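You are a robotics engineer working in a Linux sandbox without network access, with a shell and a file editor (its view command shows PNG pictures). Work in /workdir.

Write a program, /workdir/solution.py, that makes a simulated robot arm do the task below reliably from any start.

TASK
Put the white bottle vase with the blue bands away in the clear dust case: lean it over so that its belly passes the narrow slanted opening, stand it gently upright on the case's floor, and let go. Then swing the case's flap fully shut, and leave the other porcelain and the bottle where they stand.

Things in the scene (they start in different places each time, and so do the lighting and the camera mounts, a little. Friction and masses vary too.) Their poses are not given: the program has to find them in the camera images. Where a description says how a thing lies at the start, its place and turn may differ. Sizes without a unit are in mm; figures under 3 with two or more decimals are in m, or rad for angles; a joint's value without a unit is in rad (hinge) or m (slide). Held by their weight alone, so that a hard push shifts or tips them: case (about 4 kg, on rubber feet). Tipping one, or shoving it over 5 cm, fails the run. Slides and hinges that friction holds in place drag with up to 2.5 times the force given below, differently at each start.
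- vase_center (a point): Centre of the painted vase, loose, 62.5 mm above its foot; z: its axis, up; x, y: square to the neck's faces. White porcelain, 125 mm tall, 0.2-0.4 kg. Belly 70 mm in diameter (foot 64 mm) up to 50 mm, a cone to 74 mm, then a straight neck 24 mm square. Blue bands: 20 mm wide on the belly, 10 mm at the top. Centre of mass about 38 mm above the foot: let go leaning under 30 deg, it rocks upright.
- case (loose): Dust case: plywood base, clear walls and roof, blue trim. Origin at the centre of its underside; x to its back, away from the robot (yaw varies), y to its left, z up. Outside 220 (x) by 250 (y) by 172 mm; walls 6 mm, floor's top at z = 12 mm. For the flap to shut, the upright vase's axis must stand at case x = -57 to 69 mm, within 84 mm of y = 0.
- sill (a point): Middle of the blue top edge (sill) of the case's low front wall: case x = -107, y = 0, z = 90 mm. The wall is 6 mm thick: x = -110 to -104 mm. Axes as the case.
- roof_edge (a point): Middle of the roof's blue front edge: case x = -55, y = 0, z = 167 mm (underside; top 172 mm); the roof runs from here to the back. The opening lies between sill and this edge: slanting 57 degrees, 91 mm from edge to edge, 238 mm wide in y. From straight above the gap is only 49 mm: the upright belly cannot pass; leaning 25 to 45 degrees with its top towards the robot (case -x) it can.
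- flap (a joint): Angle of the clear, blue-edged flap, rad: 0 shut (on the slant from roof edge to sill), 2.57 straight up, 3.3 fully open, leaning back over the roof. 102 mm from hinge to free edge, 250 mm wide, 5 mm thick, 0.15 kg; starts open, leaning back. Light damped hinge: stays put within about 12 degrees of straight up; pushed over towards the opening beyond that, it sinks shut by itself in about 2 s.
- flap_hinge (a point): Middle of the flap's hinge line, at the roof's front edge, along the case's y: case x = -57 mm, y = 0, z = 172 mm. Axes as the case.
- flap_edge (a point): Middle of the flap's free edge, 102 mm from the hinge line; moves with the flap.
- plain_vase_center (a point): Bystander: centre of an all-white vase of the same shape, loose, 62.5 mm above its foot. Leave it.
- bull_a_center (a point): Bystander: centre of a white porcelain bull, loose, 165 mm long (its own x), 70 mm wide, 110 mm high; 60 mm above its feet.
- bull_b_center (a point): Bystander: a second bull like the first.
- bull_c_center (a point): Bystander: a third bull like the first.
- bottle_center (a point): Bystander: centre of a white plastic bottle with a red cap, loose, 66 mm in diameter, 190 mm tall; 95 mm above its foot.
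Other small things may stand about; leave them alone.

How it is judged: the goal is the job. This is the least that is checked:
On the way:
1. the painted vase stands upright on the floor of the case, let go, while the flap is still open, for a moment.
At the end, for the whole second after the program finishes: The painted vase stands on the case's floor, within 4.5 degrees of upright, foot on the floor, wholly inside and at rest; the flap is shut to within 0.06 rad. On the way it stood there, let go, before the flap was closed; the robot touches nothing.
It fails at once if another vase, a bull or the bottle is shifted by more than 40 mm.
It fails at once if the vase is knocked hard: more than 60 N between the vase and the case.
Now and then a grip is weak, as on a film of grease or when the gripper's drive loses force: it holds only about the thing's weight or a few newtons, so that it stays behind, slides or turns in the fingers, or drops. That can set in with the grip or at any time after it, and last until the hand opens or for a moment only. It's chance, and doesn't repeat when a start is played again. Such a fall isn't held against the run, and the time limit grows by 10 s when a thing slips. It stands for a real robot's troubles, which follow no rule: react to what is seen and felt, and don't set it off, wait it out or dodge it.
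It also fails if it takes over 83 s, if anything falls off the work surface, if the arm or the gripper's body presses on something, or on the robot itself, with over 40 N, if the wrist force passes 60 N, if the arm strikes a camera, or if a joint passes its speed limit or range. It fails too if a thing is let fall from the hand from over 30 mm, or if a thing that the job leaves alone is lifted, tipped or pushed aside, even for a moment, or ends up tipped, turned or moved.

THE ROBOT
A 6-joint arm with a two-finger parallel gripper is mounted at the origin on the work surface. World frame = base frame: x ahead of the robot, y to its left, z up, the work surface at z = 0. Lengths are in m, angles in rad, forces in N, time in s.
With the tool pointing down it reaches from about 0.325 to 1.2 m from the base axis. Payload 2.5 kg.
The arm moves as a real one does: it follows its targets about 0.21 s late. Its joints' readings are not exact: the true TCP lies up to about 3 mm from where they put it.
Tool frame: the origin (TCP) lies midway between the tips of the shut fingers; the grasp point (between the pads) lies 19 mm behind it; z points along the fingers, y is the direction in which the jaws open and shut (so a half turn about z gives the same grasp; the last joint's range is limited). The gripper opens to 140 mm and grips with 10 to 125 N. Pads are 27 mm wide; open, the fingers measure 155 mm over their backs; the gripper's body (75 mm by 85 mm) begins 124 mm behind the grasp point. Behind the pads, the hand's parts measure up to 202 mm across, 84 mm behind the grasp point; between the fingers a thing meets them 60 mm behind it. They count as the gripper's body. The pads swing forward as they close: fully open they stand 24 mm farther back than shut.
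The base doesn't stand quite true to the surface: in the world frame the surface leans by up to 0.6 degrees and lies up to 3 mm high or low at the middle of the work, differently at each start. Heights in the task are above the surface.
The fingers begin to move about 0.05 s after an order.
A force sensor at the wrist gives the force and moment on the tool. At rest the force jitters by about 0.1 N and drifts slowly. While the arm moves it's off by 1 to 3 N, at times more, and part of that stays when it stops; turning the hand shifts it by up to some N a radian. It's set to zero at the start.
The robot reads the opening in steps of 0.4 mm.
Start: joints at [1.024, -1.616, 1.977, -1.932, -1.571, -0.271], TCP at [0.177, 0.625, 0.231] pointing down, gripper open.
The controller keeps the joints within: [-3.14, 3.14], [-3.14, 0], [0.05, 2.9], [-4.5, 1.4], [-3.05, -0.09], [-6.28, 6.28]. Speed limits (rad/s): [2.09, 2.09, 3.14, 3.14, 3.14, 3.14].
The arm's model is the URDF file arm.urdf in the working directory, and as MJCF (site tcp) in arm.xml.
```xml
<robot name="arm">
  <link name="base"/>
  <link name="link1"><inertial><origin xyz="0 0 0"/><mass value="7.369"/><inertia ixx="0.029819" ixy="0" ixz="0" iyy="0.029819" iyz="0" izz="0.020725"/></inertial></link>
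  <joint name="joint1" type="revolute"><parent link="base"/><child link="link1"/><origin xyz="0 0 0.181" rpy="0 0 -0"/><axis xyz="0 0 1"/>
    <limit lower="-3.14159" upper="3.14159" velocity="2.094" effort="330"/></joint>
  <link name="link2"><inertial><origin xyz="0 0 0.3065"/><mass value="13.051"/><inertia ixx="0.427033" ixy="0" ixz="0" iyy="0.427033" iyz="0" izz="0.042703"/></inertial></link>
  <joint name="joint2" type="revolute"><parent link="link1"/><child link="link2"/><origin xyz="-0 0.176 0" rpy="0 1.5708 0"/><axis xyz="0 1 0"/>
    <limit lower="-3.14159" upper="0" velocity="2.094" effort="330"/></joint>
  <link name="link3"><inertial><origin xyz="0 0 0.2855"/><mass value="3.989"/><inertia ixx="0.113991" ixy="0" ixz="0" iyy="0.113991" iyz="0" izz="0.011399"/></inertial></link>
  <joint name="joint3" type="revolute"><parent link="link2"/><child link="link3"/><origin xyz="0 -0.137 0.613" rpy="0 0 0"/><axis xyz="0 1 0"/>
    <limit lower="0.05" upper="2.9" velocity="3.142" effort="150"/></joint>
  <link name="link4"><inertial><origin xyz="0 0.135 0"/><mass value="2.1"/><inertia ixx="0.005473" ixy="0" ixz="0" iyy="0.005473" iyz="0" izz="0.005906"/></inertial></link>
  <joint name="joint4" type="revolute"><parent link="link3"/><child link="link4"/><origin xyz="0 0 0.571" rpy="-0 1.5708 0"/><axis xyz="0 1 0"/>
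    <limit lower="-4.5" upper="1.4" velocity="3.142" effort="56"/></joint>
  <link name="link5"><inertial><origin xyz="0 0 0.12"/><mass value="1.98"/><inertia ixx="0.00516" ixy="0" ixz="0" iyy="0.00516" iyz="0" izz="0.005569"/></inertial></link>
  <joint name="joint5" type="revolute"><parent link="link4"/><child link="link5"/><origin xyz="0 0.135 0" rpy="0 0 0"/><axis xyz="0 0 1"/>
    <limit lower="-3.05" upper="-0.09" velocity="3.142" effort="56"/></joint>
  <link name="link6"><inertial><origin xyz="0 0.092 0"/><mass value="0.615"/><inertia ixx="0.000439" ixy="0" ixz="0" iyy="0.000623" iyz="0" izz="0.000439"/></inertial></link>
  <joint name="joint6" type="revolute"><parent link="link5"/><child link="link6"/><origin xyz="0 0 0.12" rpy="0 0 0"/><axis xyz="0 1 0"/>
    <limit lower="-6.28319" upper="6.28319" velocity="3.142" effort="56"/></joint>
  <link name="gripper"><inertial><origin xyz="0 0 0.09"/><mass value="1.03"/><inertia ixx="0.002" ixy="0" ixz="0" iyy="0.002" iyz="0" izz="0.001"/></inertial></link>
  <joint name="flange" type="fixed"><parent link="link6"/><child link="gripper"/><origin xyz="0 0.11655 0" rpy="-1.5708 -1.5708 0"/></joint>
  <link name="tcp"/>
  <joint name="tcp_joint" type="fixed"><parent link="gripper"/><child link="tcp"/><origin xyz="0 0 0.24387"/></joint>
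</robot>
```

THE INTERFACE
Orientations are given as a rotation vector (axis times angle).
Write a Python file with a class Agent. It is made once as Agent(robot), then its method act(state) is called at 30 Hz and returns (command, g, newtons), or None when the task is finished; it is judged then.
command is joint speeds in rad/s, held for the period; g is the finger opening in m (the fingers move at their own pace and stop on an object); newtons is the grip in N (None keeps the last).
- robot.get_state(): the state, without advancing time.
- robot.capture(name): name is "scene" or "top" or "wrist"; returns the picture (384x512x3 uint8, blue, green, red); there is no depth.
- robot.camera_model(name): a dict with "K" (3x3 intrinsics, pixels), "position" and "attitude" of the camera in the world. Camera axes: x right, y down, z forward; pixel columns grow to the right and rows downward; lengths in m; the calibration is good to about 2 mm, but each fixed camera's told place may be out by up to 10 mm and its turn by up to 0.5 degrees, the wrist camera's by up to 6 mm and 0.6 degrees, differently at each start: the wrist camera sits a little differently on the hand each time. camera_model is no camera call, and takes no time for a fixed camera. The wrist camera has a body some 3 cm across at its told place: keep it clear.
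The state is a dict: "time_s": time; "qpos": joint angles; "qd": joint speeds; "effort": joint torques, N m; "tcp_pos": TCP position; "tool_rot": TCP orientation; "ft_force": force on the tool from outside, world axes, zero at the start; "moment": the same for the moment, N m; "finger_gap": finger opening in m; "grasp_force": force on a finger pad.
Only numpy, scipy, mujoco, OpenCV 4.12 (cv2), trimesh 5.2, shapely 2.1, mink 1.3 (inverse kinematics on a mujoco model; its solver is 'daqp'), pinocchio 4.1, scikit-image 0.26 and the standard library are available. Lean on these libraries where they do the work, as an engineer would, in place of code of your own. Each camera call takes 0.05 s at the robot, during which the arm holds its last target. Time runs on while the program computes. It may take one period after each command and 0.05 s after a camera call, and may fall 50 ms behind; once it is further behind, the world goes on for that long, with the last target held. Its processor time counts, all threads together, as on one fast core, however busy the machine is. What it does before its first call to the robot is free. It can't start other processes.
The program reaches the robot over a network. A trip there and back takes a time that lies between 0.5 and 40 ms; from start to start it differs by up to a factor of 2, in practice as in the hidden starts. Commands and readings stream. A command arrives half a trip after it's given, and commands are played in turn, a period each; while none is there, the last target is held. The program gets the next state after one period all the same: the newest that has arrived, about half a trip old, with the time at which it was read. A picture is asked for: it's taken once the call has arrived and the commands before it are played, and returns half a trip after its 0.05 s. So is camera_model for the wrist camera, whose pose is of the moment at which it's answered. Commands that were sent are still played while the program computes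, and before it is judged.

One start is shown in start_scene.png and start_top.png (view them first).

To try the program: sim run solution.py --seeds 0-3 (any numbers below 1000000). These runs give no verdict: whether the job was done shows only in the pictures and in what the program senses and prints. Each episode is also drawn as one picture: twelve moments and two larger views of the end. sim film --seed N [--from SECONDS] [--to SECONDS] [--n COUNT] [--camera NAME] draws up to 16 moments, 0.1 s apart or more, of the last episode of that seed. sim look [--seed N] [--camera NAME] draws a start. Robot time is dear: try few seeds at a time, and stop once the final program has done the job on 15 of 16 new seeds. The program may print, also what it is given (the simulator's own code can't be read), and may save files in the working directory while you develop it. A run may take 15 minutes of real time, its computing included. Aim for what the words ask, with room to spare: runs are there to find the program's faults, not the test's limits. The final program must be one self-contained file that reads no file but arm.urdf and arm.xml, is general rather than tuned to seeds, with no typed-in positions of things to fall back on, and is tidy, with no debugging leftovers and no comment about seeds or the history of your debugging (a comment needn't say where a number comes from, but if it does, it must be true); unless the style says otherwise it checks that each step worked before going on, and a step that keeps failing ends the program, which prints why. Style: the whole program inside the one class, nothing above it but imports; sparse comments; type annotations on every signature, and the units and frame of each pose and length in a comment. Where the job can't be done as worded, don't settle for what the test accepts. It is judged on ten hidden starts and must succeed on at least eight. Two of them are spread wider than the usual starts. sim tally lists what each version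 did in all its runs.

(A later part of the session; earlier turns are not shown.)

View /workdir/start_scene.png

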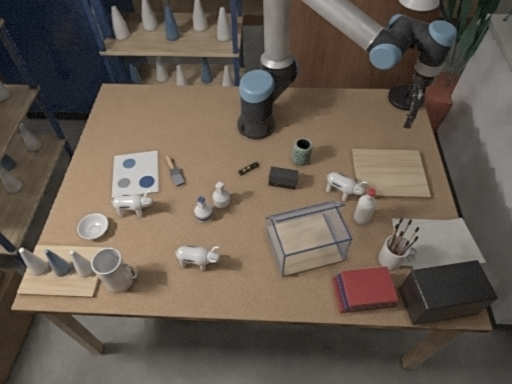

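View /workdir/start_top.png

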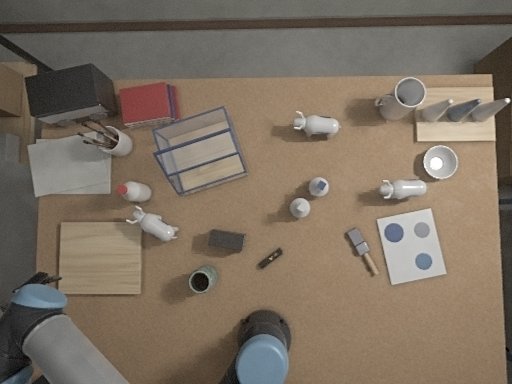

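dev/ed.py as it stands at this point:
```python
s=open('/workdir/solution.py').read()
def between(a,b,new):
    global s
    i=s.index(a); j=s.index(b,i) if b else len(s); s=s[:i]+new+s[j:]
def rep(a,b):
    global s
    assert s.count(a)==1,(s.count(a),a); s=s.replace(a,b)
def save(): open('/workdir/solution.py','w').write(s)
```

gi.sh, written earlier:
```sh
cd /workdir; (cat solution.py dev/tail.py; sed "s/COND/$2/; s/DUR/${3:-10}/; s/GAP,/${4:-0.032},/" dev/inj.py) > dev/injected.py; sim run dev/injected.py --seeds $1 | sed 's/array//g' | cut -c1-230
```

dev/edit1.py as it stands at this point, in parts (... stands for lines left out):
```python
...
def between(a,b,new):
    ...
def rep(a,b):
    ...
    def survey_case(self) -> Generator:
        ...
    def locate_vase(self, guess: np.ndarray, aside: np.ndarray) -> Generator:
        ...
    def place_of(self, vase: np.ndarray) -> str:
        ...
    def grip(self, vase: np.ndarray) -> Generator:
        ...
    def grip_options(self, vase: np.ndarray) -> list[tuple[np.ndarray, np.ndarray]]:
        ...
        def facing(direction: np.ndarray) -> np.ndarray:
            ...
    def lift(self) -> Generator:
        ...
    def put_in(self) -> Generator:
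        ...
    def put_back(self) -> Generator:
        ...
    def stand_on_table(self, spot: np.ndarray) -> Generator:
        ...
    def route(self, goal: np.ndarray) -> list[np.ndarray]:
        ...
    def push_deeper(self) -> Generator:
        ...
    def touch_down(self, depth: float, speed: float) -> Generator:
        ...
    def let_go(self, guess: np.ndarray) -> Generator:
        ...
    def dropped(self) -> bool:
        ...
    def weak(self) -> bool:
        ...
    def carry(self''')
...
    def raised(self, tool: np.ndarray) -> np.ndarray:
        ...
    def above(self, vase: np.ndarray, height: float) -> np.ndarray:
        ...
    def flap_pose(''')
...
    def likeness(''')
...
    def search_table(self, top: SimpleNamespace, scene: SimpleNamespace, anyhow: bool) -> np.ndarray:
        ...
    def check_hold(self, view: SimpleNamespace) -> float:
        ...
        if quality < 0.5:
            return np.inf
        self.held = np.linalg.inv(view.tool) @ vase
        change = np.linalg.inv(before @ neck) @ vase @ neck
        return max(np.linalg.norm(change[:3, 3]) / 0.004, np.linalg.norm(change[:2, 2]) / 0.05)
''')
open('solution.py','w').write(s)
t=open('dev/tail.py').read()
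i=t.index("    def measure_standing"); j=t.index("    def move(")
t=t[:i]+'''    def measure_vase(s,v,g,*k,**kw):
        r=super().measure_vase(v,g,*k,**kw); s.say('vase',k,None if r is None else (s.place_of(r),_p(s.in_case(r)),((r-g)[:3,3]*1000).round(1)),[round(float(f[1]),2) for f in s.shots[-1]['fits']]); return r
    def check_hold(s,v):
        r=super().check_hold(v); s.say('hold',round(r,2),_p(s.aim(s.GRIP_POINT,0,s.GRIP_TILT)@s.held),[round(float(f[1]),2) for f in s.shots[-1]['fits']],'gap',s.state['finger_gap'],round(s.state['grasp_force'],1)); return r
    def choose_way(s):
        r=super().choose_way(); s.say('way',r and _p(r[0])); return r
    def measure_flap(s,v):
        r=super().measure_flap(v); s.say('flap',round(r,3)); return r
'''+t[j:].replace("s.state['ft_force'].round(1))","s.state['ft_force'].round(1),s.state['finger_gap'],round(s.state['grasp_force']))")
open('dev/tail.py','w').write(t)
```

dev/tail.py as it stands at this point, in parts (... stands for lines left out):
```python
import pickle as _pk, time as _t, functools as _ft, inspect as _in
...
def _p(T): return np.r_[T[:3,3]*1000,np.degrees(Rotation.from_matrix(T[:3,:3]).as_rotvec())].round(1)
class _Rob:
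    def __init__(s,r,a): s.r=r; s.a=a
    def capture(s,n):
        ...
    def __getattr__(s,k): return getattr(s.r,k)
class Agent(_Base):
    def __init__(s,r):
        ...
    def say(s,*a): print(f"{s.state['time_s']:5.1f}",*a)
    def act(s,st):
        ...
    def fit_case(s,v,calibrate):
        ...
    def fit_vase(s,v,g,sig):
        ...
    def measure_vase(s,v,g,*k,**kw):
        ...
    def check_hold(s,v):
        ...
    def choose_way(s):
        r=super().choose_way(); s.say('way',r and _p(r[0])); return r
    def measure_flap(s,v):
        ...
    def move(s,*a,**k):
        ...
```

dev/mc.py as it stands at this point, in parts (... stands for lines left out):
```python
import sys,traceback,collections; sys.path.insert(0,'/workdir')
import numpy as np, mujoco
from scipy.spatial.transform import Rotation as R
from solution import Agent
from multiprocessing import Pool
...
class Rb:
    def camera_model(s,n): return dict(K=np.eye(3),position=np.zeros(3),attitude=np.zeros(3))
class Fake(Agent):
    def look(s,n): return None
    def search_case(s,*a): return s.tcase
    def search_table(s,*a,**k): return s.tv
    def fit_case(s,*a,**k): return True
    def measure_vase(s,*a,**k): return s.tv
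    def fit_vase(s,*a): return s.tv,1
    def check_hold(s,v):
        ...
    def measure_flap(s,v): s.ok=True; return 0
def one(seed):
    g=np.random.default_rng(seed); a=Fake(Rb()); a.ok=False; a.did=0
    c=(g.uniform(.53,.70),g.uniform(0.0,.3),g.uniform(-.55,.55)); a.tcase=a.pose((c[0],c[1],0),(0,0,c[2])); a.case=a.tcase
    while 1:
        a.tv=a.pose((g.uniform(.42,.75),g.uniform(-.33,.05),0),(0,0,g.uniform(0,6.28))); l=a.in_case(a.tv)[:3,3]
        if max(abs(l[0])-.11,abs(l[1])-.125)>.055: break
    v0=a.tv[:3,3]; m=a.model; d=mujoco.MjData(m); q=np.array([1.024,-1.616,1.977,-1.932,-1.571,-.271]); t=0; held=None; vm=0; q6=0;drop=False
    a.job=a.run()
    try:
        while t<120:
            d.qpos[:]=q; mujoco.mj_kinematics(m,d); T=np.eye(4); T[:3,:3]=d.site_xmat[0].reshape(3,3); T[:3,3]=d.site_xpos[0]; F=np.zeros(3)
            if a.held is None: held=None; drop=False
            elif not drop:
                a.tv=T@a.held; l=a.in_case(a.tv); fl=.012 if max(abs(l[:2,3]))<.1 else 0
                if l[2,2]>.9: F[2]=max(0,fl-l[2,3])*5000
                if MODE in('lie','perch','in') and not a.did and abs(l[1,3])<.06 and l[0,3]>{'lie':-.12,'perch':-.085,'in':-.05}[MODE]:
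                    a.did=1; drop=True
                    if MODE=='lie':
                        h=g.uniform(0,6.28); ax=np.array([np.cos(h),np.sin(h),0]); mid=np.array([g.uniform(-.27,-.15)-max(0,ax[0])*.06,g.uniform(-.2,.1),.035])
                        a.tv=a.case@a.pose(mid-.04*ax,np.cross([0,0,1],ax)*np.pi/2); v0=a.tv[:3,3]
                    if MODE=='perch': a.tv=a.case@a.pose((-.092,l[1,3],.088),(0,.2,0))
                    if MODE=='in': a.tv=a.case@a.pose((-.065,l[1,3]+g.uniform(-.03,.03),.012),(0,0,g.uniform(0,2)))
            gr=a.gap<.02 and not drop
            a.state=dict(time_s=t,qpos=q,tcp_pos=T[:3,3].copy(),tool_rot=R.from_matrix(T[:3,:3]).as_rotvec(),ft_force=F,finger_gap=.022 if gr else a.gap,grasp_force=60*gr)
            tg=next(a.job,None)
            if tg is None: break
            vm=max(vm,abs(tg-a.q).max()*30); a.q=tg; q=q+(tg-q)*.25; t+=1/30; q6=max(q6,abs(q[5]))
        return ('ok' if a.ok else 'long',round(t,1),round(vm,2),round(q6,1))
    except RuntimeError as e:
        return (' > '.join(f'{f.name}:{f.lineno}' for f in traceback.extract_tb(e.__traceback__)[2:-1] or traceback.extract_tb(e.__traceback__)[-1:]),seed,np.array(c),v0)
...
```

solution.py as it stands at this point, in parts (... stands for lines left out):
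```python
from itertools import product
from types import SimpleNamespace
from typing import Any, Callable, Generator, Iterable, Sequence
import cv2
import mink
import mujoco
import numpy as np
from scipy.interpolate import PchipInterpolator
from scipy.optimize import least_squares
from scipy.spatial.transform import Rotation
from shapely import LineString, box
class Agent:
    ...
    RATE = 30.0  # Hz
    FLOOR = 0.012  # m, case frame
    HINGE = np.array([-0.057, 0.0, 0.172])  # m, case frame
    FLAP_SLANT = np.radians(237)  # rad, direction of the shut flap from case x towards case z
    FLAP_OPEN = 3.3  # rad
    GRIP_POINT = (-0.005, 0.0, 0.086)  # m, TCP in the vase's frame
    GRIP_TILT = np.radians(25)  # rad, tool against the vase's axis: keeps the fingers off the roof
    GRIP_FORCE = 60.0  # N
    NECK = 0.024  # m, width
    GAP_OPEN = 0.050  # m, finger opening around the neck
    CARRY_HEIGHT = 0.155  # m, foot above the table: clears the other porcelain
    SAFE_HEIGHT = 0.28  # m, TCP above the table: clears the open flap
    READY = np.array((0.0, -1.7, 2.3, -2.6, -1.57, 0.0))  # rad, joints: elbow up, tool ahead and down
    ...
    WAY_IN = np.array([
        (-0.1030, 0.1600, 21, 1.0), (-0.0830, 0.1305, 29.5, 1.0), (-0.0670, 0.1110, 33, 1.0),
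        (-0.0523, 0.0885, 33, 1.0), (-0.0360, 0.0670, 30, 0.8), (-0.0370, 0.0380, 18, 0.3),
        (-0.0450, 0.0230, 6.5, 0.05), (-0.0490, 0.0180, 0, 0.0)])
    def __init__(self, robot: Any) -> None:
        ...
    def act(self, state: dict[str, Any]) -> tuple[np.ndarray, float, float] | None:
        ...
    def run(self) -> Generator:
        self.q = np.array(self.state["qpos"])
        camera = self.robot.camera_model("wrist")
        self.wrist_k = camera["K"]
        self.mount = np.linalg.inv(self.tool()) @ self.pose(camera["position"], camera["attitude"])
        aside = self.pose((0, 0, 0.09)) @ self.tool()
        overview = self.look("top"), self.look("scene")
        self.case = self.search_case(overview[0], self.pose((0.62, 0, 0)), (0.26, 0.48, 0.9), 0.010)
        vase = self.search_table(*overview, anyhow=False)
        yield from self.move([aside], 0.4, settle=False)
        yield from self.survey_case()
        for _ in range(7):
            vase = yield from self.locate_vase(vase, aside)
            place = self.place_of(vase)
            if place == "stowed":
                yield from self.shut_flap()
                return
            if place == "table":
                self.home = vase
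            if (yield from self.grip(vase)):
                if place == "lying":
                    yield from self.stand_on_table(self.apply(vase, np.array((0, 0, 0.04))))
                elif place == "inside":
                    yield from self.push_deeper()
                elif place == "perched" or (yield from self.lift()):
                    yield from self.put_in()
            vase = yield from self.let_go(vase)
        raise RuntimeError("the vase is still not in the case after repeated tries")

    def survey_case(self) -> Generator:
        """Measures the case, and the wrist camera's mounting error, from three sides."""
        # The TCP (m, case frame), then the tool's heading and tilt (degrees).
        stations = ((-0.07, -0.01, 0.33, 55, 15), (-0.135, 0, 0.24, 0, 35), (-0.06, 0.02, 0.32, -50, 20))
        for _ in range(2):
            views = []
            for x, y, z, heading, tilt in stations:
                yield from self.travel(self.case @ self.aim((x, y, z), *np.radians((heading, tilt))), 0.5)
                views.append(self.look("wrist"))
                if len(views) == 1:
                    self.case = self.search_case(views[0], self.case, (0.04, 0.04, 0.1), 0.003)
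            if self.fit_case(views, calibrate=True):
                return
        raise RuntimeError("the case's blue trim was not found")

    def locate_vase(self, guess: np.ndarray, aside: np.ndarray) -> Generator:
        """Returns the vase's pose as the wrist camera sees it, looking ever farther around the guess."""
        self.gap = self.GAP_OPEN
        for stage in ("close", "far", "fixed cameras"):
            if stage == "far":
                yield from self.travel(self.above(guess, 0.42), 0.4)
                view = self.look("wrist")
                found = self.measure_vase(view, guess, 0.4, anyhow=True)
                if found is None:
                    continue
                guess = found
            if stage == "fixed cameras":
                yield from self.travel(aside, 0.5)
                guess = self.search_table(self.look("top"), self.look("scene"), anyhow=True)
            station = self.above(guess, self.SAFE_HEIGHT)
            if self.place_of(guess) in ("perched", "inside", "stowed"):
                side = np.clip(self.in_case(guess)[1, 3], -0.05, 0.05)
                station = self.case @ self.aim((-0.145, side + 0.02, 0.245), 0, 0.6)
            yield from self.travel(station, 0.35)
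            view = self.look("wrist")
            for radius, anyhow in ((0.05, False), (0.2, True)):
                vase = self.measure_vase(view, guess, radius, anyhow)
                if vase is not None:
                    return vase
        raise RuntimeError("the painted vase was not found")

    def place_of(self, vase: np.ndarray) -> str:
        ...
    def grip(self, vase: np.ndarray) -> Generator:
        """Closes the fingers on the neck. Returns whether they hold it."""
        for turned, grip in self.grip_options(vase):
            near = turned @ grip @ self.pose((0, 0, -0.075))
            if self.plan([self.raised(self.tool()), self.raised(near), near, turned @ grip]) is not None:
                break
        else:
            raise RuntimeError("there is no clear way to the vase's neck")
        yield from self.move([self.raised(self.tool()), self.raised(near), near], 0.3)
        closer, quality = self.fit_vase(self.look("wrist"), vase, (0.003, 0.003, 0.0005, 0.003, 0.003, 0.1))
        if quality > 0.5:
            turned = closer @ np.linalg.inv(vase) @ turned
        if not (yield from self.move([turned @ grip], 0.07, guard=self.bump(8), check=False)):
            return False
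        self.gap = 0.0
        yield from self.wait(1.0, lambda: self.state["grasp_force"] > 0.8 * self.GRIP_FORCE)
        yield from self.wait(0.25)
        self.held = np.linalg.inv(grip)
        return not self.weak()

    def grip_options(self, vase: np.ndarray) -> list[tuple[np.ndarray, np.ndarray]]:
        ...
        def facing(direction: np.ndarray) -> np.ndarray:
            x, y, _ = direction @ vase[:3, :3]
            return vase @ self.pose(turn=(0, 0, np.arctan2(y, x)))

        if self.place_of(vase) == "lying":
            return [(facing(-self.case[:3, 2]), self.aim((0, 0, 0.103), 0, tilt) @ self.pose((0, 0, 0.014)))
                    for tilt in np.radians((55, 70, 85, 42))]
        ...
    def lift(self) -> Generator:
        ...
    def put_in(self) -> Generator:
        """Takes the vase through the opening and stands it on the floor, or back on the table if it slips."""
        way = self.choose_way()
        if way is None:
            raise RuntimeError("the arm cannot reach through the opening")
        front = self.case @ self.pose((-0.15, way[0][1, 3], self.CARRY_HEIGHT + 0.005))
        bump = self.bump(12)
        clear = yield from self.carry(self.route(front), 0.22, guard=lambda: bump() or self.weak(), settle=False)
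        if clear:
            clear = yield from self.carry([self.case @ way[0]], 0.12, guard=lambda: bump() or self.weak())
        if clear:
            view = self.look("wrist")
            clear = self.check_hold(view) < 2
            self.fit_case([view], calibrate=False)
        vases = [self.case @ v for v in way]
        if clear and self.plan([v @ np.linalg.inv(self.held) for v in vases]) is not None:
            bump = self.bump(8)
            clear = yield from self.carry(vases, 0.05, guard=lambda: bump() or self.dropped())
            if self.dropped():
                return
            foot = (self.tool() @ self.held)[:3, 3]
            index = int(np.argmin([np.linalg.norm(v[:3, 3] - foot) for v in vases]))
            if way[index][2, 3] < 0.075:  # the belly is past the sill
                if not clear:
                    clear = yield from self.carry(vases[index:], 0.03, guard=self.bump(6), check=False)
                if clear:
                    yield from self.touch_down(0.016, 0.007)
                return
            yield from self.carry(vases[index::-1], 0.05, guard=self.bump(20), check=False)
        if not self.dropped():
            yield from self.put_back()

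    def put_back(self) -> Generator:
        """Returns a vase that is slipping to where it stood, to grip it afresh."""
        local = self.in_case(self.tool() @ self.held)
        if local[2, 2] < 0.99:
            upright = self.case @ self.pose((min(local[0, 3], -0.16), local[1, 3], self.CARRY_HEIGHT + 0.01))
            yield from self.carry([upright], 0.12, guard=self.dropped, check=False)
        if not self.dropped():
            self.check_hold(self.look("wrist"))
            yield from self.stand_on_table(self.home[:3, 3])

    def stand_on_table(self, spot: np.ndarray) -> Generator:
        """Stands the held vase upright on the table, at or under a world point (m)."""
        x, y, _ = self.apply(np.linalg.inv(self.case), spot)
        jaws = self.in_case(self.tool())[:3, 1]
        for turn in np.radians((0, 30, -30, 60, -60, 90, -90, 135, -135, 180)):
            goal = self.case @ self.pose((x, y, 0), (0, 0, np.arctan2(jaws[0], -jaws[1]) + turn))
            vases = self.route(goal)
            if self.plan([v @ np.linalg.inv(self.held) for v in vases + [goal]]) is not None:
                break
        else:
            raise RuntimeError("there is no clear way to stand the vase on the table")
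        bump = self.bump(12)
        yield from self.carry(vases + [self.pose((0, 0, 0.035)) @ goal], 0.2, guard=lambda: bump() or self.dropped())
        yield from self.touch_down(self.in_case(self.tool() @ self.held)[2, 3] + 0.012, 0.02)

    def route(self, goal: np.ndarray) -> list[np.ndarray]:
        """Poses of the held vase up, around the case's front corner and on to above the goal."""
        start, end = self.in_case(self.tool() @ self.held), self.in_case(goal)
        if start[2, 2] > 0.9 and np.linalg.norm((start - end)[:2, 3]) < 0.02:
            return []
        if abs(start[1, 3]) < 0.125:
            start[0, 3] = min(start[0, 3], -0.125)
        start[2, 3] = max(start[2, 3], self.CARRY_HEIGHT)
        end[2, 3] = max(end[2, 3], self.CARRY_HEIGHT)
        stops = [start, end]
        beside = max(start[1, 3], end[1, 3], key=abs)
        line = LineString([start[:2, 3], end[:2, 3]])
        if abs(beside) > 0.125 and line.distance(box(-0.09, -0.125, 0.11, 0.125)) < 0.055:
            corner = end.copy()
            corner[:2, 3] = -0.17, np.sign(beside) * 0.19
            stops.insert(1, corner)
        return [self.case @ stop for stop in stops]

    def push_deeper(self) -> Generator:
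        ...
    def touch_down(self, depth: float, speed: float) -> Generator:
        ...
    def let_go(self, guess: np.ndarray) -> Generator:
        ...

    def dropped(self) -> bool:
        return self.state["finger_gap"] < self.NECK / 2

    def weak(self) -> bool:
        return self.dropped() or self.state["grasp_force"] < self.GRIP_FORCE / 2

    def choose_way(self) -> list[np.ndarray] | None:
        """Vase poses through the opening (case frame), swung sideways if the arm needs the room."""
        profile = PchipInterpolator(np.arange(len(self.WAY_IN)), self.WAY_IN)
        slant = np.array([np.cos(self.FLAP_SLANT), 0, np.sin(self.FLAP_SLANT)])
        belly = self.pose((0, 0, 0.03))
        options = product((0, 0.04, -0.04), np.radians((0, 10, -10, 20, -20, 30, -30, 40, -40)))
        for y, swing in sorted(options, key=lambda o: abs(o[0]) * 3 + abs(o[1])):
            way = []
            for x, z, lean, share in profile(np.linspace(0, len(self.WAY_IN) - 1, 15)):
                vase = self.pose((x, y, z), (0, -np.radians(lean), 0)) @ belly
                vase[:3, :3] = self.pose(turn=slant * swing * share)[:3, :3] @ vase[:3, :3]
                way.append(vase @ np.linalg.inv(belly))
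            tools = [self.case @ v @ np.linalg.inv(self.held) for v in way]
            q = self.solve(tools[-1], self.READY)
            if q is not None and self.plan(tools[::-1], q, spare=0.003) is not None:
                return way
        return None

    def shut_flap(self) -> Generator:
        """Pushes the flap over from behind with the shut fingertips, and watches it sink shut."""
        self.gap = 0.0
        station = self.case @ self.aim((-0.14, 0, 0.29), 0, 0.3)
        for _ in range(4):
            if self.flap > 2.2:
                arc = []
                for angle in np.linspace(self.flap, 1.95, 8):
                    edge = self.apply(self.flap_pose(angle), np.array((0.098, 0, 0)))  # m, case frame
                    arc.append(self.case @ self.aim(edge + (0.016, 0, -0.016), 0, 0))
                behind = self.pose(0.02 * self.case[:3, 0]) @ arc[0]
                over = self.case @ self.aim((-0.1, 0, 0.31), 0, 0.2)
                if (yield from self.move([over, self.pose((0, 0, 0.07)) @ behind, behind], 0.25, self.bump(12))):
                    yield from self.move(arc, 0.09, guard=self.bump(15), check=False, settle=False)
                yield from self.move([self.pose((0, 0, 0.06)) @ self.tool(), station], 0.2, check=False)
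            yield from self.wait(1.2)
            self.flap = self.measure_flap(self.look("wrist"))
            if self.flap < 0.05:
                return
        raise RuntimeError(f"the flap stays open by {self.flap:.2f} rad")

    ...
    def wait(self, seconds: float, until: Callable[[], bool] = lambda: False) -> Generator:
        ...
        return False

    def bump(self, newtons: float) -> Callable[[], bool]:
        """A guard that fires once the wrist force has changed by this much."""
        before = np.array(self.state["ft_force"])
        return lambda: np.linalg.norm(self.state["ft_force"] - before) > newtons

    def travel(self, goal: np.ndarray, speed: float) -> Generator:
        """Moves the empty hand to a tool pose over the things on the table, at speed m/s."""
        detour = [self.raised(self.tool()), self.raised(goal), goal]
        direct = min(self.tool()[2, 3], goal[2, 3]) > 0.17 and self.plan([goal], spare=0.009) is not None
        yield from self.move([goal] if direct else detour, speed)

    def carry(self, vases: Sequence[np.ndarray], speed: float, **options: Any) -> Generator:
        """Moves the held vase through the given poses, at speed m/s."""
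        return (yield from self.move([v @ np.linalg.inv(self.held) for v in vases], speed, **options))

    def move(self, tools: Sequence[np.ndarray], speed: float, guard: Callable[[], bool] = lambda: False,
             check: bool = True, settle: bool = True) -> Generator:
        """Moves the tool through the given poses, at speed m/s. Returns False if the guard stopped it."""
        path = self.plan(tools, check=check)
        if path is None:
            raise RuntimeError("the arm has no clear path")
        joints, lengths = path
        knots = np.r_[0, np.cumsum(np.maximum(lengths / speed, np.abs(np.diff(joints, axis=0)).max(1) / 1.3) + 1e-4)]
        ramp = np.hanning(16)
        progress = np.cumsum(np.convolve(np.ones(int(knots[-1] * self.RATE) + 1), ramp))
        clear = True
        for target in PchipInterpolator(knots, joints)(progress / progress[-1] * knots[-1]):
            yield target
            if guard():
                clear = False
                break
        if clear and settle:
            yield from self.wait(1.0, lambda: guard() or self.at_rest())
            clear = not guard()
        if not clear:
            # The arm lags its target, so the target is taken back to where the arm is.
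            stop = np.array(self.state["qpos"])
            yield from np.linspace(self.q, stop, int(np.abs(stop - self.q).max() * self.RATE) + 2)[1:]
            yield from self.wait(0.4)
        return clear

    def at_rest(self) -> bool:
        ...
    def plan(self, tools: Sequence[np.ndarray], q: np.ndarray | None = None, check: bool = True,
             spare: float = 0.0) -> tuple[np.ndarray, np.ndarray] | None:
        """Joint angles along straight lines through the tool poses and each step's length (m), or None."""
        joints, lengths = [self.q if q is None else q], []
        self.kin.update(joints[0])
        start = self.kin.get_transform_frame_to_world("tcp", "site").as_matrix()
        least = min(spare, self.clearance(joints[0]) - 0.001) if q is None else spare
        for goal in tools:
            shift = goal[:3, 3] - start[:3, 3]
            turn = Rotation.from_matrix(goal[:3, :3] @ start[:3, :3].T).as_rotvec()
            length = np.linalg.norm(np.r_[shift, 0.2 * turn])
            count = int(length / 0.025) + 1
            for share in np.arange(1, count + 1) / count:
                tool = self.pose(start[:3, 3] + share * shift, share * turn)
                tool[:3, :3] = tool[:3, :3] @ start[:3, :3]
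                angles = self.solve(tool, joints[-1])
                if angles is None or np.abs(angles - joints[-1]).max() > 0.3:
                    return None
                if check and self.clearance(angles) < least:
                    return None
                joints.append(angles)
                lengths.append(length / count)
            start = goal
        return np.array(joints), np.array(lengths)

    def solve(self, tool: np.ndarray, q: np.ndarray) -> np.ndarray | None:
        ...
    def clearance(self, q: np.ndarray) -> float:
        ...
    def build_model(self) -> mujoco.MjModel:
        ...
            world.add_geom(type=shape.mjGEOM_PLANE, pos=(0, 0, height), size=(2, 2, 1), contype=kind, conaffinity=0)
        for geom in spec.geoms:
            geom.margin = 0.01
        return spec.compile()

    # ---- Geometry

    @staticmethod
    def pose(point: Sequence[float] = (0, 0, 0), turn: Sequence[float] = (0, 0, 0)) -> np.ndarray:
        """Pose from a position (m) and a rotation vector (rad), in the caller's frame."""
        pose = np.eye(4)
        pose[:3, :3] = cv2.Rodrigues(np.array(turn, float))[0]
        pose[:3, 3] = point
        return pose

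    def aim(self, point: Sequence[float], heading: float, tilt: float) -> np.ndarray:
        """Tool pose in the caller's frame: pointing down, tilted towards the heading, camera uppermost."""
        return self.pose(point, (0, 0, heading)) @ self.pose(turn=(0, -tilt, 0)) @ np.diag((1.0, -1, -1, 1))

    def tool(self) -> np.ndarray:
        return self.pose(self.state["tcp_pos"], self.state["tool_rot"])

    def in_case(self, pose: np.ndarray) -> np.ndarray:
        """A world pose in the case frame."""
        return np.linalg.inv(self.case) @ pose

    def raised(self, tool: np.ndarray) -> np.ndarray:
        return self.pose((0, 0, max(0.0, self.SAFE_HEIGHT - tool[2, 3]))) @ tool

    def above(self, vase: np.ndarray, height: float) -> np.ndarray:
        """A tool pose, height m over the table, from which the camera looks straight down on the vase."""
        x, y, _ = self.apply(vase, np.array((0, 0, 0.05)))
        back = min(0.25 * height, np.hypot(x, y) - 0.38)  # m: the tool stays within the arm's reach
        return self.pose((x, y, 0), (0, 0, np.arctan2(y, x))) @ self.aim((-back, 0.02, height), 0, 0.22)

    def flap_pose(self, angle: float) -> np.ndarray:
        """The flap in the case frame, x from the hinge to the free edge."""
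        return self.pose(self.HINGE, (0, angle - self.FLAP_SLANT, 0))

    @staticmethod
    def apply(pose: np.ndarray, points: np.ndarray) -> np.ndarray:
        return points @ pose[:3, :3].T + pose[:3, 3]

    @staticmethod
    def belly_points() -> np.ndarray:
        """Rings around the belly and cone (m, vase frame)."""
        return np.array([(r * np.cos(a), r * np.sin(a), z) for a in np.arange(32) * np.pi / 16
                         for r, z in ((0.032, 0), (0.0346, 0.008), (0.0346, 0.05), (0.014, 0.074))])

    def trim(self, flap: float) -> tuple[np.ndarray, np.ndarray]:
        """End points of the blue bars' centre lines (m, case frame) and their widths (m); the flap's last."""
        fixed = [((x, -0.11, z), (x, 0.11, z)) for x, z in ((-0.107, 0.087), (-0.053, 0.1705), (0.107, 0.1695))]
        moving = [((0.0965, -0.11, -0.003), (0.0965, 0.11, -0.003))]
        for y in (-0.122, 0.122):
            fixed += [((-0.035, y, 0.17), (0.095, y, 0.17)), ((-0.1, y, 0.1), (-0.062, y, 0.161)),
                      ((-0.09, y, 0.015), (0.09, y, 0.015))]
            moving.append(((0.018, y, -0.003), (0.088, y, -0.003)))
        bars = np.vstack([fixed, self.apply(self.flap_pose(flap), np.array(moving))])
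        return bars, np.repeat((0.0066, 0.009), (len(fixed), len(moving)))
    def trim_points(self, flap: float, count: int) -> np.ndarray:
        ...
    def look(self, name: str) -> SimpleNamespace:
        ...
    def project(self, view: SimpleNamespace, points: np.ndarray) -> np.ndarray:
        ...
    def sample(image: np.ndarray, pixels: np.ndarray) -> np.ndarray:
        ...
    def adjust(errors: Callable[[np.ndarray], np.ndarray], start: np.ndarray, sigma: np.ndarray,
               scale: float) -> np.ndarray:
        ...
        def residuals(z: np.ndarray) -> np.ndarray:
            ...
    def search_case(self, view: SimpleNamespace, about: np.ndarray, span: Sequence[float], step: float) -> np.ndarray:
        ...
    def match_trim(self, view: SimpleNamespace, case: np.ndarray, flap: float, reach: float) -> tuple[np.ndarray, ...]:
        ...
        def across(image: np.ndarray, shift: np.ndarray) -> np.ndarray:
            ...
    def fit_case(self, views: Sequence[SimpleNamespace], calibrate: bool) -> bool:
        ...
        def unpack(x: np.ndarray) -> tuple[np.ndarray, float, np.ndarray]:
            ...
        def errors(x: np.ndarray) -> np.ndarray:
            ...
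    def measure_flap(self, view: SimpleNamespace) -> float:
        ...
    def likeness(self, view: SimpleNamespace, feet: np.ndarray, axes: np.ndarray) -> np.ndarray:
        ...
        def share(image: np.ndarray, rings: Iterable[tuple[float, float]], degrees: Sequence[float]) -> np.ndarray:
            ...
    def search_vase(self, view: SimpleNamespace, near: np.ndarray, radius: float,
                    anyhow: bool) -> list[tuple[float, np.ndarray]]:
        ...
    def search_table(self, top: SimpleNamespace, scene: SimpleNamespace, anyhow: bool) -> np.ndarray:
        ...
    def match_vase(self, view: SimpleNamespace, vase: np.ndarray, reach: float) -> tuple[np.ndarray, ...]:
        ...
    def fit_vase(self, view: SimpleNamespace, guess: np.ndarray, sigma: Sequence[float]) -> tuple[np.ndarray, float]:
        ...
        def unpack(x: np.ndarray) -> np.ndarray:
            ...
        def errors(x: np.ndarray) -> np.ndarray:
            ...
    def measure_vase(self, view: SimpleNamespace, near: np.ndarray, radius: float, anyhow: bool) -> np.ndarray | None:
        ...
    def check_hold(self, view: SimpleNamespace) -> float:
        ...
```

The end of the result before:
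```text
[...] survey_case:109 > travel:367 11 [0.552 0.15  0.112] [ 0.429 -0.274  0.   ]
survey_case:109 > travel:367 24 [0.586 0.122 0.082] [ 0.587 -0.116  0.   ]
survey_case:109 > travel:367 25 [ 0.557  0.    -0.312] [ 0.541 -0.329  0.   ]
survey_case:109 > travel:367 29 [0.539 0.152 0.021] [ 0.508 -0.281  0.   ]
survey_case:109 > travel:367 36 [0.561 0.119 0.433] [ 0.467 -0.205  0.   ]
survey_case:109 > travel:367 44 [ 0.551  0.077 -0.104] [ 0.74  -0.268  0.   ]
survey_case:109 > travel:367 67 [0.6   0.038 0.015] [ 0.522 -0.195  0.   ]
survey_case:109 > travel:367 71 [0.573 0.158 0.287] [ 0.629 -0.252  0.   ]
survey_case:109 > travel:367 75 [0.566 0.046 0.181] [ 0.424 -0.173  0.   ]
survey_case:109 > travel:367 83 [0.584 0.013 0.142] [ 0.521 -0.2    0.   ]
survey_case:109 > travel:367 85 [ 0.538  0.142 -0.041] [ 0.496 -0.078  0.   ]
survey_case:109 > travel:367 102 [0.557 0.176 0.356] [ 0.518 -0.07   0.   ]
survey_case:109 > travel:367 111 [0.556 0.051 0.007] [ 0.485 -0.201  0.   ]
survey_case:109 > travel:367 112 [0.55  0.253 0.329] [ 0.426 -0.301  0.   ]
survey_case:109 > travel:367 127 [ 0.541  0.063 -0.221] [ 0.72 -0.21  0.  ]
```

```bash
cd /workdir; cat > dev/e3.py <<'E'
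from ed import *
rep("    READY =","    WRIST_ROOM = 0.30  # m, least comfortable distance of the wrist from the base axis\n    READY =")
rep("self.travel(self.case @ self.aim((x, y, z), *np.radians((heading, tilt))), 0.5)","self.travel([self.case @ self.aim((x, y, z), *np.radians((heading, tilt)))], 0.5)")
rep("self.travel(self.above(guess, 0.42), 0.4)","self.travel([self.above(guess, 0.42)], 0.4)")
rep("self.travel(aside, 0.5)","self.travel([aside], 0.5)")
between("            station = self.above(guess, self.SAFE","            view = self.look(\"wrist\")\n            for radius",'''            stations = [self.above(guess, self.SAFE_HEIGHT)]
            if self.place_of(guess) in ("perched", "inside", "stowed"):
                spot = (-0.05, np.clip(self.in_case(guess)[1, 3], -0.05, 0.05), 0)  # m, case frame
                stations = [self.case @ self.pose(spot, (0, 0, turn)) @ self.aim((-0.095, 0.02, 0.245), 0, 0.6)
                            for turn in (0, 0.3, -0.3, 0.6, -0.6)]
            yield from self.travel(stations, 0.35)
''')
between("    def travel(","    def carry(",'''    def travel(self, goals: Sequence[np.ndarray], speed: float) -> Generator:
        """Moves the empty hand, at speed m/s, to the first tool pose it can reach, or else near the first."""
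        for goal in [*goals, self.eased(goals[0])]:
            if min(self.tool()[2, 3], goal[2, 3]) > 0.17 and self.plan([goal], spare=0.009) is not None:
                return (yield from self.move([goal], speed))
            if self.plan(self.overhead(goal)) is not None:
                return (yield from self.move(self.overhead(goal), speed))
        raise RuntimeError("the arm cannot reach its viewpoint")

    def overhead(self, goal: np.ndarray) -> list[np.ndarray]:
        """Tool poses up from here, across above the case, and down to the goal."""
        ups = [self.pose((0, 0, max(0.0, self.SAFE_HEIGHT - tool[2, 3]))) @ tool for tool in (self.tool(), goal)]
        return [self.eased(ups[0]), self.eased(ups[1]), goal]

''')
between("    def raised(","    def above(",'''    @staticmethod
    def wrist_radius(tool: np.ndarray) -> float:
        """Distance (m) of the wrist's centre from the base axis."""
        return float(np.linalg.norm(tool[:2, 3] - 0.36 * tool[:2, 2]))

    def eased(self, tool: np.ndarray, room: float = WRIST_ROOM) -> np.ndarray:
        """The tool pose, tilted about the TCP if need be until the wrist is room m from the base axis."""
        tool = tool.copy()
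        for _ in range(4):
            x, y = tool[:2, 3] / np.linalg.norm(tool[:2, 3])
            angle = np.clip((room - self.wrist_radius(tool)) / 0.36, 0, 0.3)
            tool[:3, :3] = self.pose(turn=(-y * angle, x * angle, 0))[:3, :3] @ tool[:3, :3]
        return tool

''')
rep("self.plan([self.raised(self.tool()), self.raised(near), near, turned @ grip])","self.plan(self.overhead(near) + [turned @ grip])")
rep("self.move([self.raised(self.tool()), self.raised(near), near], 0.3)","self.move(self.overhead(near), 0.3)")
rep("            count = int(length / 0.025) + 1\n","            count = int(length / 0.025) + 1\n            room = min(self.WRIST_ROOM, self.wrist_radius(start), self.wrist_radius(goal)) - 0.005\n")
rep("angles = self.solve(tool, joints[-1])","angles = self.solve(self.eased(tool, room), joints[-1])")
rep('''        return [self.case @ stop for stop in stops]''','''        return [self.eased(self.case @ stop @ np.linalg.inv(self.held)) @ self.held for stop in stops]''')
between("        way = self.choose_way()","        if clear:\n            view",'''        approach, way = self.choose_way()
        bump = self.bump(12)
        clear = yield from self.carry(approach, 0.22, guard=lambda: bump() or self.weak(), settle=False)
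        if clear:
            clear = yield from self.carry([self.case @ way[0]], 0.12, guard=lambda: bump() or self.weak())
''')
rep("def choose_way(self) -> list[np.ndarray] | None:\n        \"\"\"Vase poses through the opening (case frame), swung sideways if the arm needs the room.\"\"\"",
"def choose_way(self) -> tuple[list[np.ndarray], list[np.ndarray]]:\n        \"\"\"Vase poses to the opening, and through it (case frame), swung sideways if the arm needs the room.\"\"\"")
between("            tools = [self.case @ v @","    def shut_flap",'''            for turn in (0, np.sign(swing) * 0.6):
                front = self.pose((-0.15, way[0][1, 3], self.CARRY_HEIGHT + 0.005), (0, 0, turn))
                approach = self.route(self.case @ front)
                if self.can_carry([self.case @ v for v in way[::-1]], self.READY, 0.003) \\
                        and self.can_carry(approach + [self.case @ v for v in way]):
                    return approach, way
        raise RuntimeError("the arm cannot reach through the opening")

''')
rep("self.plan([v @ np.linalg.inv(self.held) for v in vases]) is not None","self.can_carry(vases)")
rep("self.plan([v @ np.linalg.inv(self.held) for v in vases + [goal]]) is not None","self.can_carry(vases + [goal])")
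rep('''    def move(self''','''    def can_carry(self, vases: Sequence[np.ndarray], seed: np.ndarray | None = None, spare: float = 0.0) -> bool:
        """Whether the held vase can pass these poses: from here, or from the first if given joint angles near it."""
        tools = [v @ np.linalg.inv(self.held) for v in vases]
        if seed is None:
            return self.plan(tools) is not None
        q = self.solve(tools[0], seed)
        return q is not None and self.plan(tools, q, spare=spare) is not None

    def move(self''')
rep("station = self.case @ self.aim((-0.14, 0, 0.29), 0, 0.3)","station = self.eased(self.case @ self.aim((-0.14, 0, 0.29), 0, 0.3))")
rep("over = self.case @ self.aim((-0.1, 0, 0.31), 0, 0.2)","over = self.eased(self.case @ self.aim((-0.1, 0, 0.31), 0, 0.2))")
rep("            yield from self.carry([upright], 0.12,","            upright = self.eased(upright @ np.linalg.inv(self.held)) @ self.held\n            yield from self.carry([upright], 0.12,")
save()
t=open('dev/tail.py').read().replace("r and _p(r[0])","_p(r[1][0])"); open('dev/tail.py','w').write(t)
E
python3 dev/e3.py; export OMP_NUM_THREADS=1; for m in '' back lie perch in; do python3 dev/mc.py 160 "$m" 12; done
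```

```text
 Counter({'ok': 158, 'put_in:203': 2})
t,v,q6 mean/max [36.531  1.579  1.568] [38.6  1.7  2.5]
put_in:203 111 [0.556 0.051 0.007] [ 0.485 -0.201  0.   ]
put_in:203 142 [0.534 0.032 0.163] [ 0.737 -0.037  0.   ]
back Counter({'ok': 157, 'put_in:203': 2, 'put_in:228 > put_back:236 > carry:381': 1})
t,v,q6 mean/max [57.454  1.624  1.584] [62.2  1.7  2.5]
put_in:203 111 [0.556 0.051 0.007] [ 0.485 -0.201  0.   ]
put_in:203 142 [0.534 0.032 0.163] [ 0.737 -0.037  0.   ]
put_in:228 > put_back:236 > carry:381 35 [0.587 0.138 0.479] [ 0.732 -0.293  0.   ]
lie Counter({'stand_on_table:251': 71, 'ok': 61, 'grip:163': 20, 'locate_vase:137': 5, 'put_in:203': 2, 'stand_on_table:253 > carry:381': 1})
t,v,q6 mean/max [65.051  1.683  2.469] [68.6   1.71  3.9 ]
grip:163 3 [0.545 0.071 0.331] [0.34  0.017 0.035]
grip:163 20 [ 0.578  0.138 -0.416] [0.358 0.219 0.035]
grip:163 26 [ 0.614  0.07  -0.476] [0.327 0.068 0.035]
grip:163 28 [0.675 0.265 0.292] [0.461 0.189 0.035]
grip:163 29 [0.539 0.152 0.021] [ 0.35  -0.07   0.035]
grip:163 34 [ 0.531  0.262 -0.283] [0.3   0.312 0.035]
grip:163 47 [ 0.656  0.226 -0.038] [0.455 0.15  0.035]
grip:163 49 [ 0.592  0.178 -0.119] [0.425 0.19  0.035]
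grip:163 71 [0.573 0.158 0.287] [0.38  0.084 0.035]
grip:163 85 [ 0.538  0.142 -0.041] [0.323 0.111 0.035]
grip:163 95 [ 0.622  0.274 -0.301] [0.404 0.346 0.035]
grip:163 96 [0.654 0.22  0.053] [0.413 0.258 0.035]
perch Counter({'ok': 157, 'put_in:203': 2, 'grip:163': 1})
t,v,q6 mean/max [47.598  1.623  1.589] [50.2  1.7  2.5]
grip:163 2 [0.574 0.09  0.346] [ 0.45  -0.102  0.   ]
put_in:203 111 [0.556 0.051 0.007] [ 0.485 -0.201  0.   ]
put_in:203 142 [0.534 0.032 0.163] [ 0.737 -0.037  0.   ]
in Counter({'ok': 158, 'put_in:203': 2})
t,v,q6 mean/max [42.359  1.609  1.597] [44.5  1.7  2.5]
put_in:203 111 [0.556 0.051 0.007] [ 0.485 -0.201  0.   ]
put_in:203 142 [0.534 0.032 0.163] [ 0.737 -0.037  0.   ]
```

```bash
cd /workdir; cat > dev/e4.py <<'E'
from ed import *
between("    def stand_on_table","        bump = self.bump(12)\n        yield from self.carry(vases + [",'''    def stand_on_table(self, spots: Sequence[np.ndarray]) -> Generator:
        """Stands the held vase on the table at the first of the world points (m) that the arm can reach."""
        jaws = self.in_case(self.tool())[:3, 1]
        # Gripped from the side, it is left to rock the last bit upright, which keeps the wrist high.
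        lean = np.clip(np.arccos(-self.held[2, 2]) - 1.0, 0, 0.35)
        for spot, turn in product(spots, np.radians((0, 35, -35, 70, -70, 105, -105, 140, -140, 175))):
            x, y, _ = self.apply(np.linalg.inv(self.case), spot)
            heading = np.arctan2(jaws[0], -jaws[1]) + turn
            goal = self.case @ self.pose((x, y, 0.032 * lean), (0, 0, heading)) @ self.pose(turn=(0, lean, 0))
            if self.can_carry([goal], self.READY) and self.can_carry((vases := self.route(goal)) + [goal]):
                break
        else:
            raise RuntimeError("there is no clear way to stand the vase on the table")
''')
rep("self.stand_on_table(self.apply(vase, np.array((0, 0, 0.04))))","self.stand_on_table([self.apply(vase, np.array((0, 0, 0.04))), self.home[:3, 3]])")
rep("self.stand_on_table(self.home[:3, 3])","self.stand_on_table([self.home[:3, 3]])")
rep("(55, 70, 85, 42)","(55, 68, 42, 80)")
rep("self.carry(vases + [self.pose((0, 0, 0.035)) @ goal], 0.2, guard=lambda: bump() or self.dropped())","self.carry(vases + [self.pose((0, 0, 0.035)) @ goal], 0.22,\n                              guard=lambda: bump() or self.dropped(), check=False)")
rep("product((0, 0.04, -0.04), np.radians((0, 10, -10, 20, -20, 30, -30, 40, -40)))","product((0, 0.04, -0.04), np.radians((0, 10, -10, 20, -20, 30, -30, 40, -40, 48, -48)))")
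rep('''            upright = self.eased(upright @ np.linalg.inv(self.held)) @ self.held
            yield from self.carry([upright], 0.12, guard=self.dropped, check=False)
''','''            tool = self.eased(upright @ np.linalg.inv(self.held))
            if self.plan([tool]) is not None:
                yield from self.move([tool], 0.12, guard=self.dropped)
''')
save()
E
python3 dev/e4.py; sed -i 's/a.tv=a.case@a.pose(mid-.04\*ax,np.cross(\[0,0,1\],ax)\*np.pi\/2); v0=a.tv\[:3,3\]/&; v0=np.r_[v0,mid[:2],np.degrees(h)]/; s/if l\[2,2\]>.9: F\[2\]=max(0,fl-l\[2,3\])\*5000/if l[2,2]>.9: F[2]=max(0,fl-l[2,3]+.032*np.sqrt(abs(1-l[2,2]**2)))*5000/; s/if a.held is None: held=None; drop=False/if a.held is None:\n                drop=False; l=a.in_case(a.tv)\n                if .9<l[2,2]<.9999 and l[2,3]<.03: a.tv=a.case@a.pose((*l[:2,3],0),(0,0,np.arctan2(l[1,0],l[0,0])))/' dev/mc.py; export OMP_NUM_THREADS=1; for m in '' back ; do python3 dev/mc.py 160 "$m" 12; done;  python3 dev/mc.py 160 lie 50
```

```text
 Counter({'ok': 158, 'put_in:203': 2})
t,v,q6 mean/max [36.531  1.579  1.568] [38.6  1.7  2.5]
put_in:203 111 [0.556 0.051 0.007] [ 0.485 -0.201  0.   ]
put_in:203 142 [0.534 0.032 0.163] [ 0.737 -0.037  0.   ]
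back Counter({'ok': 158, 'put_in:203': 2})
t,v,q6 mean/max [57.226  1.624  1.587] [61.7  1.7  2.5]
put_in:203 111 [0.556 0.051 0.007] [ 0.485 -0.201  0.   ]
put_in:203 142 [0.534 0.032 0.163] [ 0.737 -0.037  0.   ]
lie Counter({'ok': 111, 'grip:163': 34, 'put_in:203': 7, 'locate_vase:137': 7, 'stand_on_table:258 > touch_down:292': 1})
t,v,q6 mean/max [64.752  1.684  2.52 ] [70.6   1.72  6.2 ]
grip:163 3 [0.545 0.071 0.331] [  0.34    0.017   0.035  -0.251   0.02  172.371]
grip:163 7 [0.636 0.269 0.303] [ 0.366  0.224  0.035 -0.231  0.039  1.895]
grip:163 9 [0.678 0.086 0.113] [ 0.399  0.148  0.035 -0.23   0.095  2.024]
grip:163 20 [ 0.578  0.138 -0.416] [ 0.358  0.219  0.035 -0.2    0.008 35.61 ]
grip:163 26 [ 0.614  0.07  -0.476] [ 0.327  0.068  0.035 -0.236 -0.097 63.26 ]
grip:163 28 [0.675 0.265 0.292] [  0.461   0.189   0.035  -0.198  -0.04  315.201]
grip:163 29 [0.539 0.152 0.021] [  0.35   -0.07    0.035  -0.224  -0.193 141.706]
grip:163 34 [ 0.531  0.262 -0.283] [  0.3     0.312   0.035  -0.206  -0.044 316.899]
grip:163 47 [ 0.656  0.226 -0.038] [ 0.455  0.15   0.035 -0.186 -0.046 72.083]
grip:163 49 [ 0.592  0.178 -0.119] [  0.425   0.19    0.035  -0.16   -0.047 279.339]
grip:163 53 [ 0.532  0.216 -0.186] [  0.332   0.391   0.035  -0.212   0.099 294.782]
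grip:163 59 [ 0.63   0.248 -0.421] [ 0.329  0.196  0.035 -0.213 -0.169  2.094]
grip:163 60 [ 0.585  0.008 -0.49 ] [  0.365   0.085   0.035  -0.27   -0.036 180.268]
grip:163 61 [0.594 0.232 0.188] [  0.368   0.044   0.035  -0.216  -0.142 359.131]
grip:163 68 [0.612 0.254 0.191] [ 0.351  0.158  0.035 -0.248 -0.016 46.862]
grip:163 71 [0.573 0.158 0.287] [  0.38    0.084   0.035  -0.246  -0.022 188.244]
grip:163 72 [ 0.672  0.002 -0.295] [  0.427  -0.022   0.035  -0.264  -0.113 206.286]
grip:163 85 [ 0.538  0.142 -0.041] [  0.323   0.111   0.035  -0.253  -0.046 189.046]
grip:163 95 [ 0.622  0.274 -0.301] [ 0.404  0.346  0.035 -0.208  0.038 58.206]
grip:163 96 [0.654 0.22  0.053] [ 0.413  0.258  0.035 -0.205  0.073 33.353]
grip:163 100 [ 0.672  0.179 -0.232] [  0.502   0.266   0.035  -0.176   0.006 284.351]
grip:163 102 [0.557 0.176 0.356] [  0.252   0.194   0.035  -0.249   0.098 320.726]
grip:163 105 [ 0.638  0.297 -0.444] [  0.391   0.427   0.035  -0.25   -0.016 317.852]
grip:163 109 [0.622 0.252 0.275] [ 0.384  0.113  0.035 -0.244 -0.037 54.492]
grip:163 113 [ 0.542  0.045 -0.391] [  0.365   0.143   0.035  -0.211  -0.016 255.224]
grip:163 126 [ 0.531  0.283 -0.477] [  0.353   0.37    0.035  -0.182  -0.041 293.998]
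grip:163 128 [ 0.642  0.142 -0.073] [  0.384   0.133   0.035  -0.221  -0.047 331.242]
grip:163 131 [0.64  0.18  0.036] [  0.361   0.186   0.035  -0.247  -0.01  321.139]
grip:163 133 [ 0.696  0.154 -0.153] [  0.49    0.194   0.035  -0.192  -0.028 296.05 ]
grip:163 144 [ 0.665  0.018 -0.22 ] [  0.399   0.04    0.035  -0.227  -0.051 338.761]
grip:163 146 [ 0.666  0.114 -0.083] [ 0.41   0.017  0.035 -0.211 -0.1   26.393]
grip:163 147 [0.698 0.235 0.146] [ 0.449  0.093  0.035 -0.235 -0.08  35.997]
grip:163 151 [0.614 0.108 0.23 ] [ 0.375 -0.021  0.035 -0.221 -0.07   2.47 ]
grip:163 155 [ 0.583  0.249 -0.152] [ 0.374  0.146  0.035 -0.181 -0.095 75.933]
locate_vase:137 38 [0.613 0.075 0.242] [  0.448  -0.153   0.035  -0.254  -0.178 174.362]
locate_vase:137 79 [0.686 0.021 0.465] [  0.599  -0.218   0.035  -0.225  -0.169 171.885]
locate_vase:137 81 [0.604 0.063 0.453] [  0.462  -0.145   0.035  -0.258  -0.117 167.449]
locate_vase:137 98 [ 0.69   0.255 -0.471] [  0.392   0.236   0.035  -0.265  -0.113 100.632]
locate_vase:137 103 [ 0.583  0.067 -0.35 ] [  0.431  -0.007   0.035  -0.155  -0.107 157.947]
locate_vase:137 108 [ 0.676  0.19  -0.42 ] [  0.533   0.173   0.035  -0.163  -0.068 171.443]
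locate_vase:137 140 [0.643 0.186 0.228] [  0.48   -0.013   0.035  -0.244  -0.15  168.647]
put_in:203 12 [ 0.573  0.284 -0.342] [  0.384   0.461   0.035  -0.256   0.069 241.238]
put_in:203 54 [ 0.568  0.156 -0.462] [  0.408   0.361   0.035  -0.255   0.078 240.245]
put_in:203 65 [ 0.538  0.155 -0.138] [ 0.182  0.008  0.035 -0.292 -0.192  3.833]
put_in:203 111 [0.556 0.051 0.007] [ 0.485 -0.201  0.   ]
put_in:203 132 [0.554 0.241 0.27 ] [  0.413   0.307   0.035  -0.157   0.091 193.648]
put_in:203 142 [0.534 0.032 0.163] [ 0.737 -0.037  0.   ]
put_in:203 154 [ 0.629  0.198 -0.325] [  0.534   0.309   0.035  -0.165   0.069 189.231]
stand_on_table:258 > touch_down:292 75 [0.566 0.046 0.181] [ 0.203  0.071  0.035 -0.313  0.096  8.156]
```

```bash
cd /workdir; cat > dev/e5.py <<'E'
from ed import *
rep("(55, 68, 42, 80)","(55, 68, 42, 80, 92)")
rep("- 1.0, 0, 0.35)","- 1.0, 0, 0.4)")
rep('''        return [self.eased(ups[0]), self''','''        if ups[0][2, 2] > -0.75:  # a steeply tilted hand is pointed down before it is turned
            ups[0] = self.aim(ups[0][:3, 3], np.arctan2(ups[0][0, 1], -ups[0][1, 1]), 0)
        return [self.eased(ups[0]), self''')
save()
E
python3 dev/e5.py; export OMP_NUM_THREADS=1; python3 dev/mc.py 160 lie 0; python3 dev/mc.py 80 perch 3;  sh dev/gi.sh 5 'x>-0.112 and abs(y)<.06'; sh dev/gi.sh 6 'z<0.075 and abs(y)<.06 and x>-0.1'
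```

```text
lie Counter({'ok': 131, 'grip:163': 14, 'put_in:203': 8, 'locate_vase:137': 6, 'stand_on_table:258 > touch_down:292': 1})
t,v,q6 mean/max [64.511  1.676  2.544] [70.8   1.72  6.2 ]
perch Counter({'ok': 79, 'grip:163': 1})
t,v,q6 mean/max [47.703  1.625  1.624] [51.   1.7  2.5]
grip:163 2 [0.574 0.09  0.346] [ 0.45  -0.102  0.   ]
seed 5: ran (40.33 s, 2.02 s of it while the program computed)
  peaks (forces smoothed over 0.04 s; joint_speed as a share of its limit): {'wrist_N': 4.55, 'joint_speed': 0.54}
  printed:
      7.0 case True [593.2 255.4  -0.4   0.4   0.1  -1.9] d [-5.7 -2.8 -0.4  0.4  0.2  0.3] flap 3.303 [-3.2  5.5  0.8 -0.1  0.3 -0.2]
      9.5 vase (0.05, False) ('table', ([-130.6, -421.9,   -0.1,   -0.1,    0.1,   52.6]), ([ 2. , -2.2, -3.1])) [0.91, 0.92, 0.92]
     17.5 vase (0.05, False) ('table', ([-130. , -422.6,    0. ,   -0.1,   -0.1,  -31.4]), ([-0.3, -1.2,  0. ])) [0.95, 0.95, 0.94]
     21.7 hold 0.45 [-0.7  0.7 -1.7  0.1  0.5  0.2] [0.97] gap 0.021777 59.7
     22.9 hold 0.13 [-1.1  0.8 -2.2  0.2  0.7  0.4] [0.97] gap 0.021777 59.4
     22.9 way [-103.    0.  160.    0.  -21.    0.]
     27.1 INJECT [-0.112  0.     0.158]
     27.7 guard [-108.2    0.2  158.4   -0.1  -18.3    0. ] [-0.3 -0.4  0. ] 0.0 0
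     31.0 vase (0.05, False) None [0.23, 0.22, 0.0]
     31.0 vase (0.2, True) None [0.23, 0.22, 0.0, 0.35, 0.1, 0.35, 0.38, 0.38, 0.28, 0.23, 0.22, 0.24, 0.13, 0.06, 0.06]
     33.2 vase (0.4,) None [0.33, 0.32, 0.29, 0.18, 0.28, 0.26, 0.25, 0.19, 0.33, 0.2, 0.2, 0.23]
     38.5 vase (0.05, False) None [0.35, 0.3, 0.29, 0.17, 0.24, 0.16]
     38.5 vase (0.2, True) None [0.35, 0.3, 0.29, 0.17, 0.24, 0.16, 0.35, 0.3, 0.29, 0.19, 0.19, 0.14, 0.25, 0.23, 0.27, 0.32, 0.02, 0.21]
    Stopped at 38.5 s: the painted vase was not found
     38.5 end cpu 4.7 /workdir/dev/d/r_1799227049377043133.pkl
seed 5 drawn, picture: /workdir/pics/film_12_5.png
1 run
seed 6: ran (37.76 s, 0.36 s of it while the program computed)
  peaks (forces smoothed over 0.04 s; joint_speed as a share of its limit): {'wrist_N': 9.03, 'joint_speed': 0.58}
  printed:
      7.2 case True [558.6 208.3   0.5   0.2   0.4   1.3] d [-3.4  0.3  0.5  0.2  0.4  0.4] flap 3.301 [-2.6  0.6  6.4  0.2  0.3  0.1]
      9.4 vase (0.05, False) ('table', ([  35.3, -386.4,   -0.1,   -0.3,   -0.1,   35.1]), ([ 1. ,  4.5, -1.3])) [0.96, 1.0, 1.0]
     14.2 hold 0.19 [-0.3  0.3 -0.8  0.1  0.2  0.8] [0.96] gap 0.021777 58.8
     15.4 hold 0.21 [-0.2 -0.1 -1.6 -0.   0.2  1.6] [0.97] gap 0.021777 58.5
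     15.4 way [-103.3   -4.2  160.2   -6.9  -20.9   -7.3]
     20.9 hold 0.89 [-5.3 -0.  -2.7  0.1  2.8  1. ] [0.79] gap 0.021777 58.9
     20.9 case True  d [ 0.2 -0.3  0.4  0.   0.  -0.1] flap 3.305 
     24.1 INJECT [-0.041 -0.004  0.074]
     25.1 guard [-34.9  -2.8  57.6  -4.8 -26.9  -4.5] [ 0.6 -1.1  1.3] 0.0 0
     28.9 vase (0.05, False) ('stowed', ([-24. , -10.6,  12. ,  -0. ,   0.1,  87.7]), ([ 10.8,  -7.5, -45.7])) [0.84, 0.82, 0.86, 0.04, 0.02, 0.02, 0.0, 0.0, 0.0]
     36.4 flap 0.01
     36.4 end cpu 1.6 /workdir/dev/d/r_1799227121875671121.pkl
seed 6 drawn, picture: /workdir/pics/film_13_6.png
1 run
```

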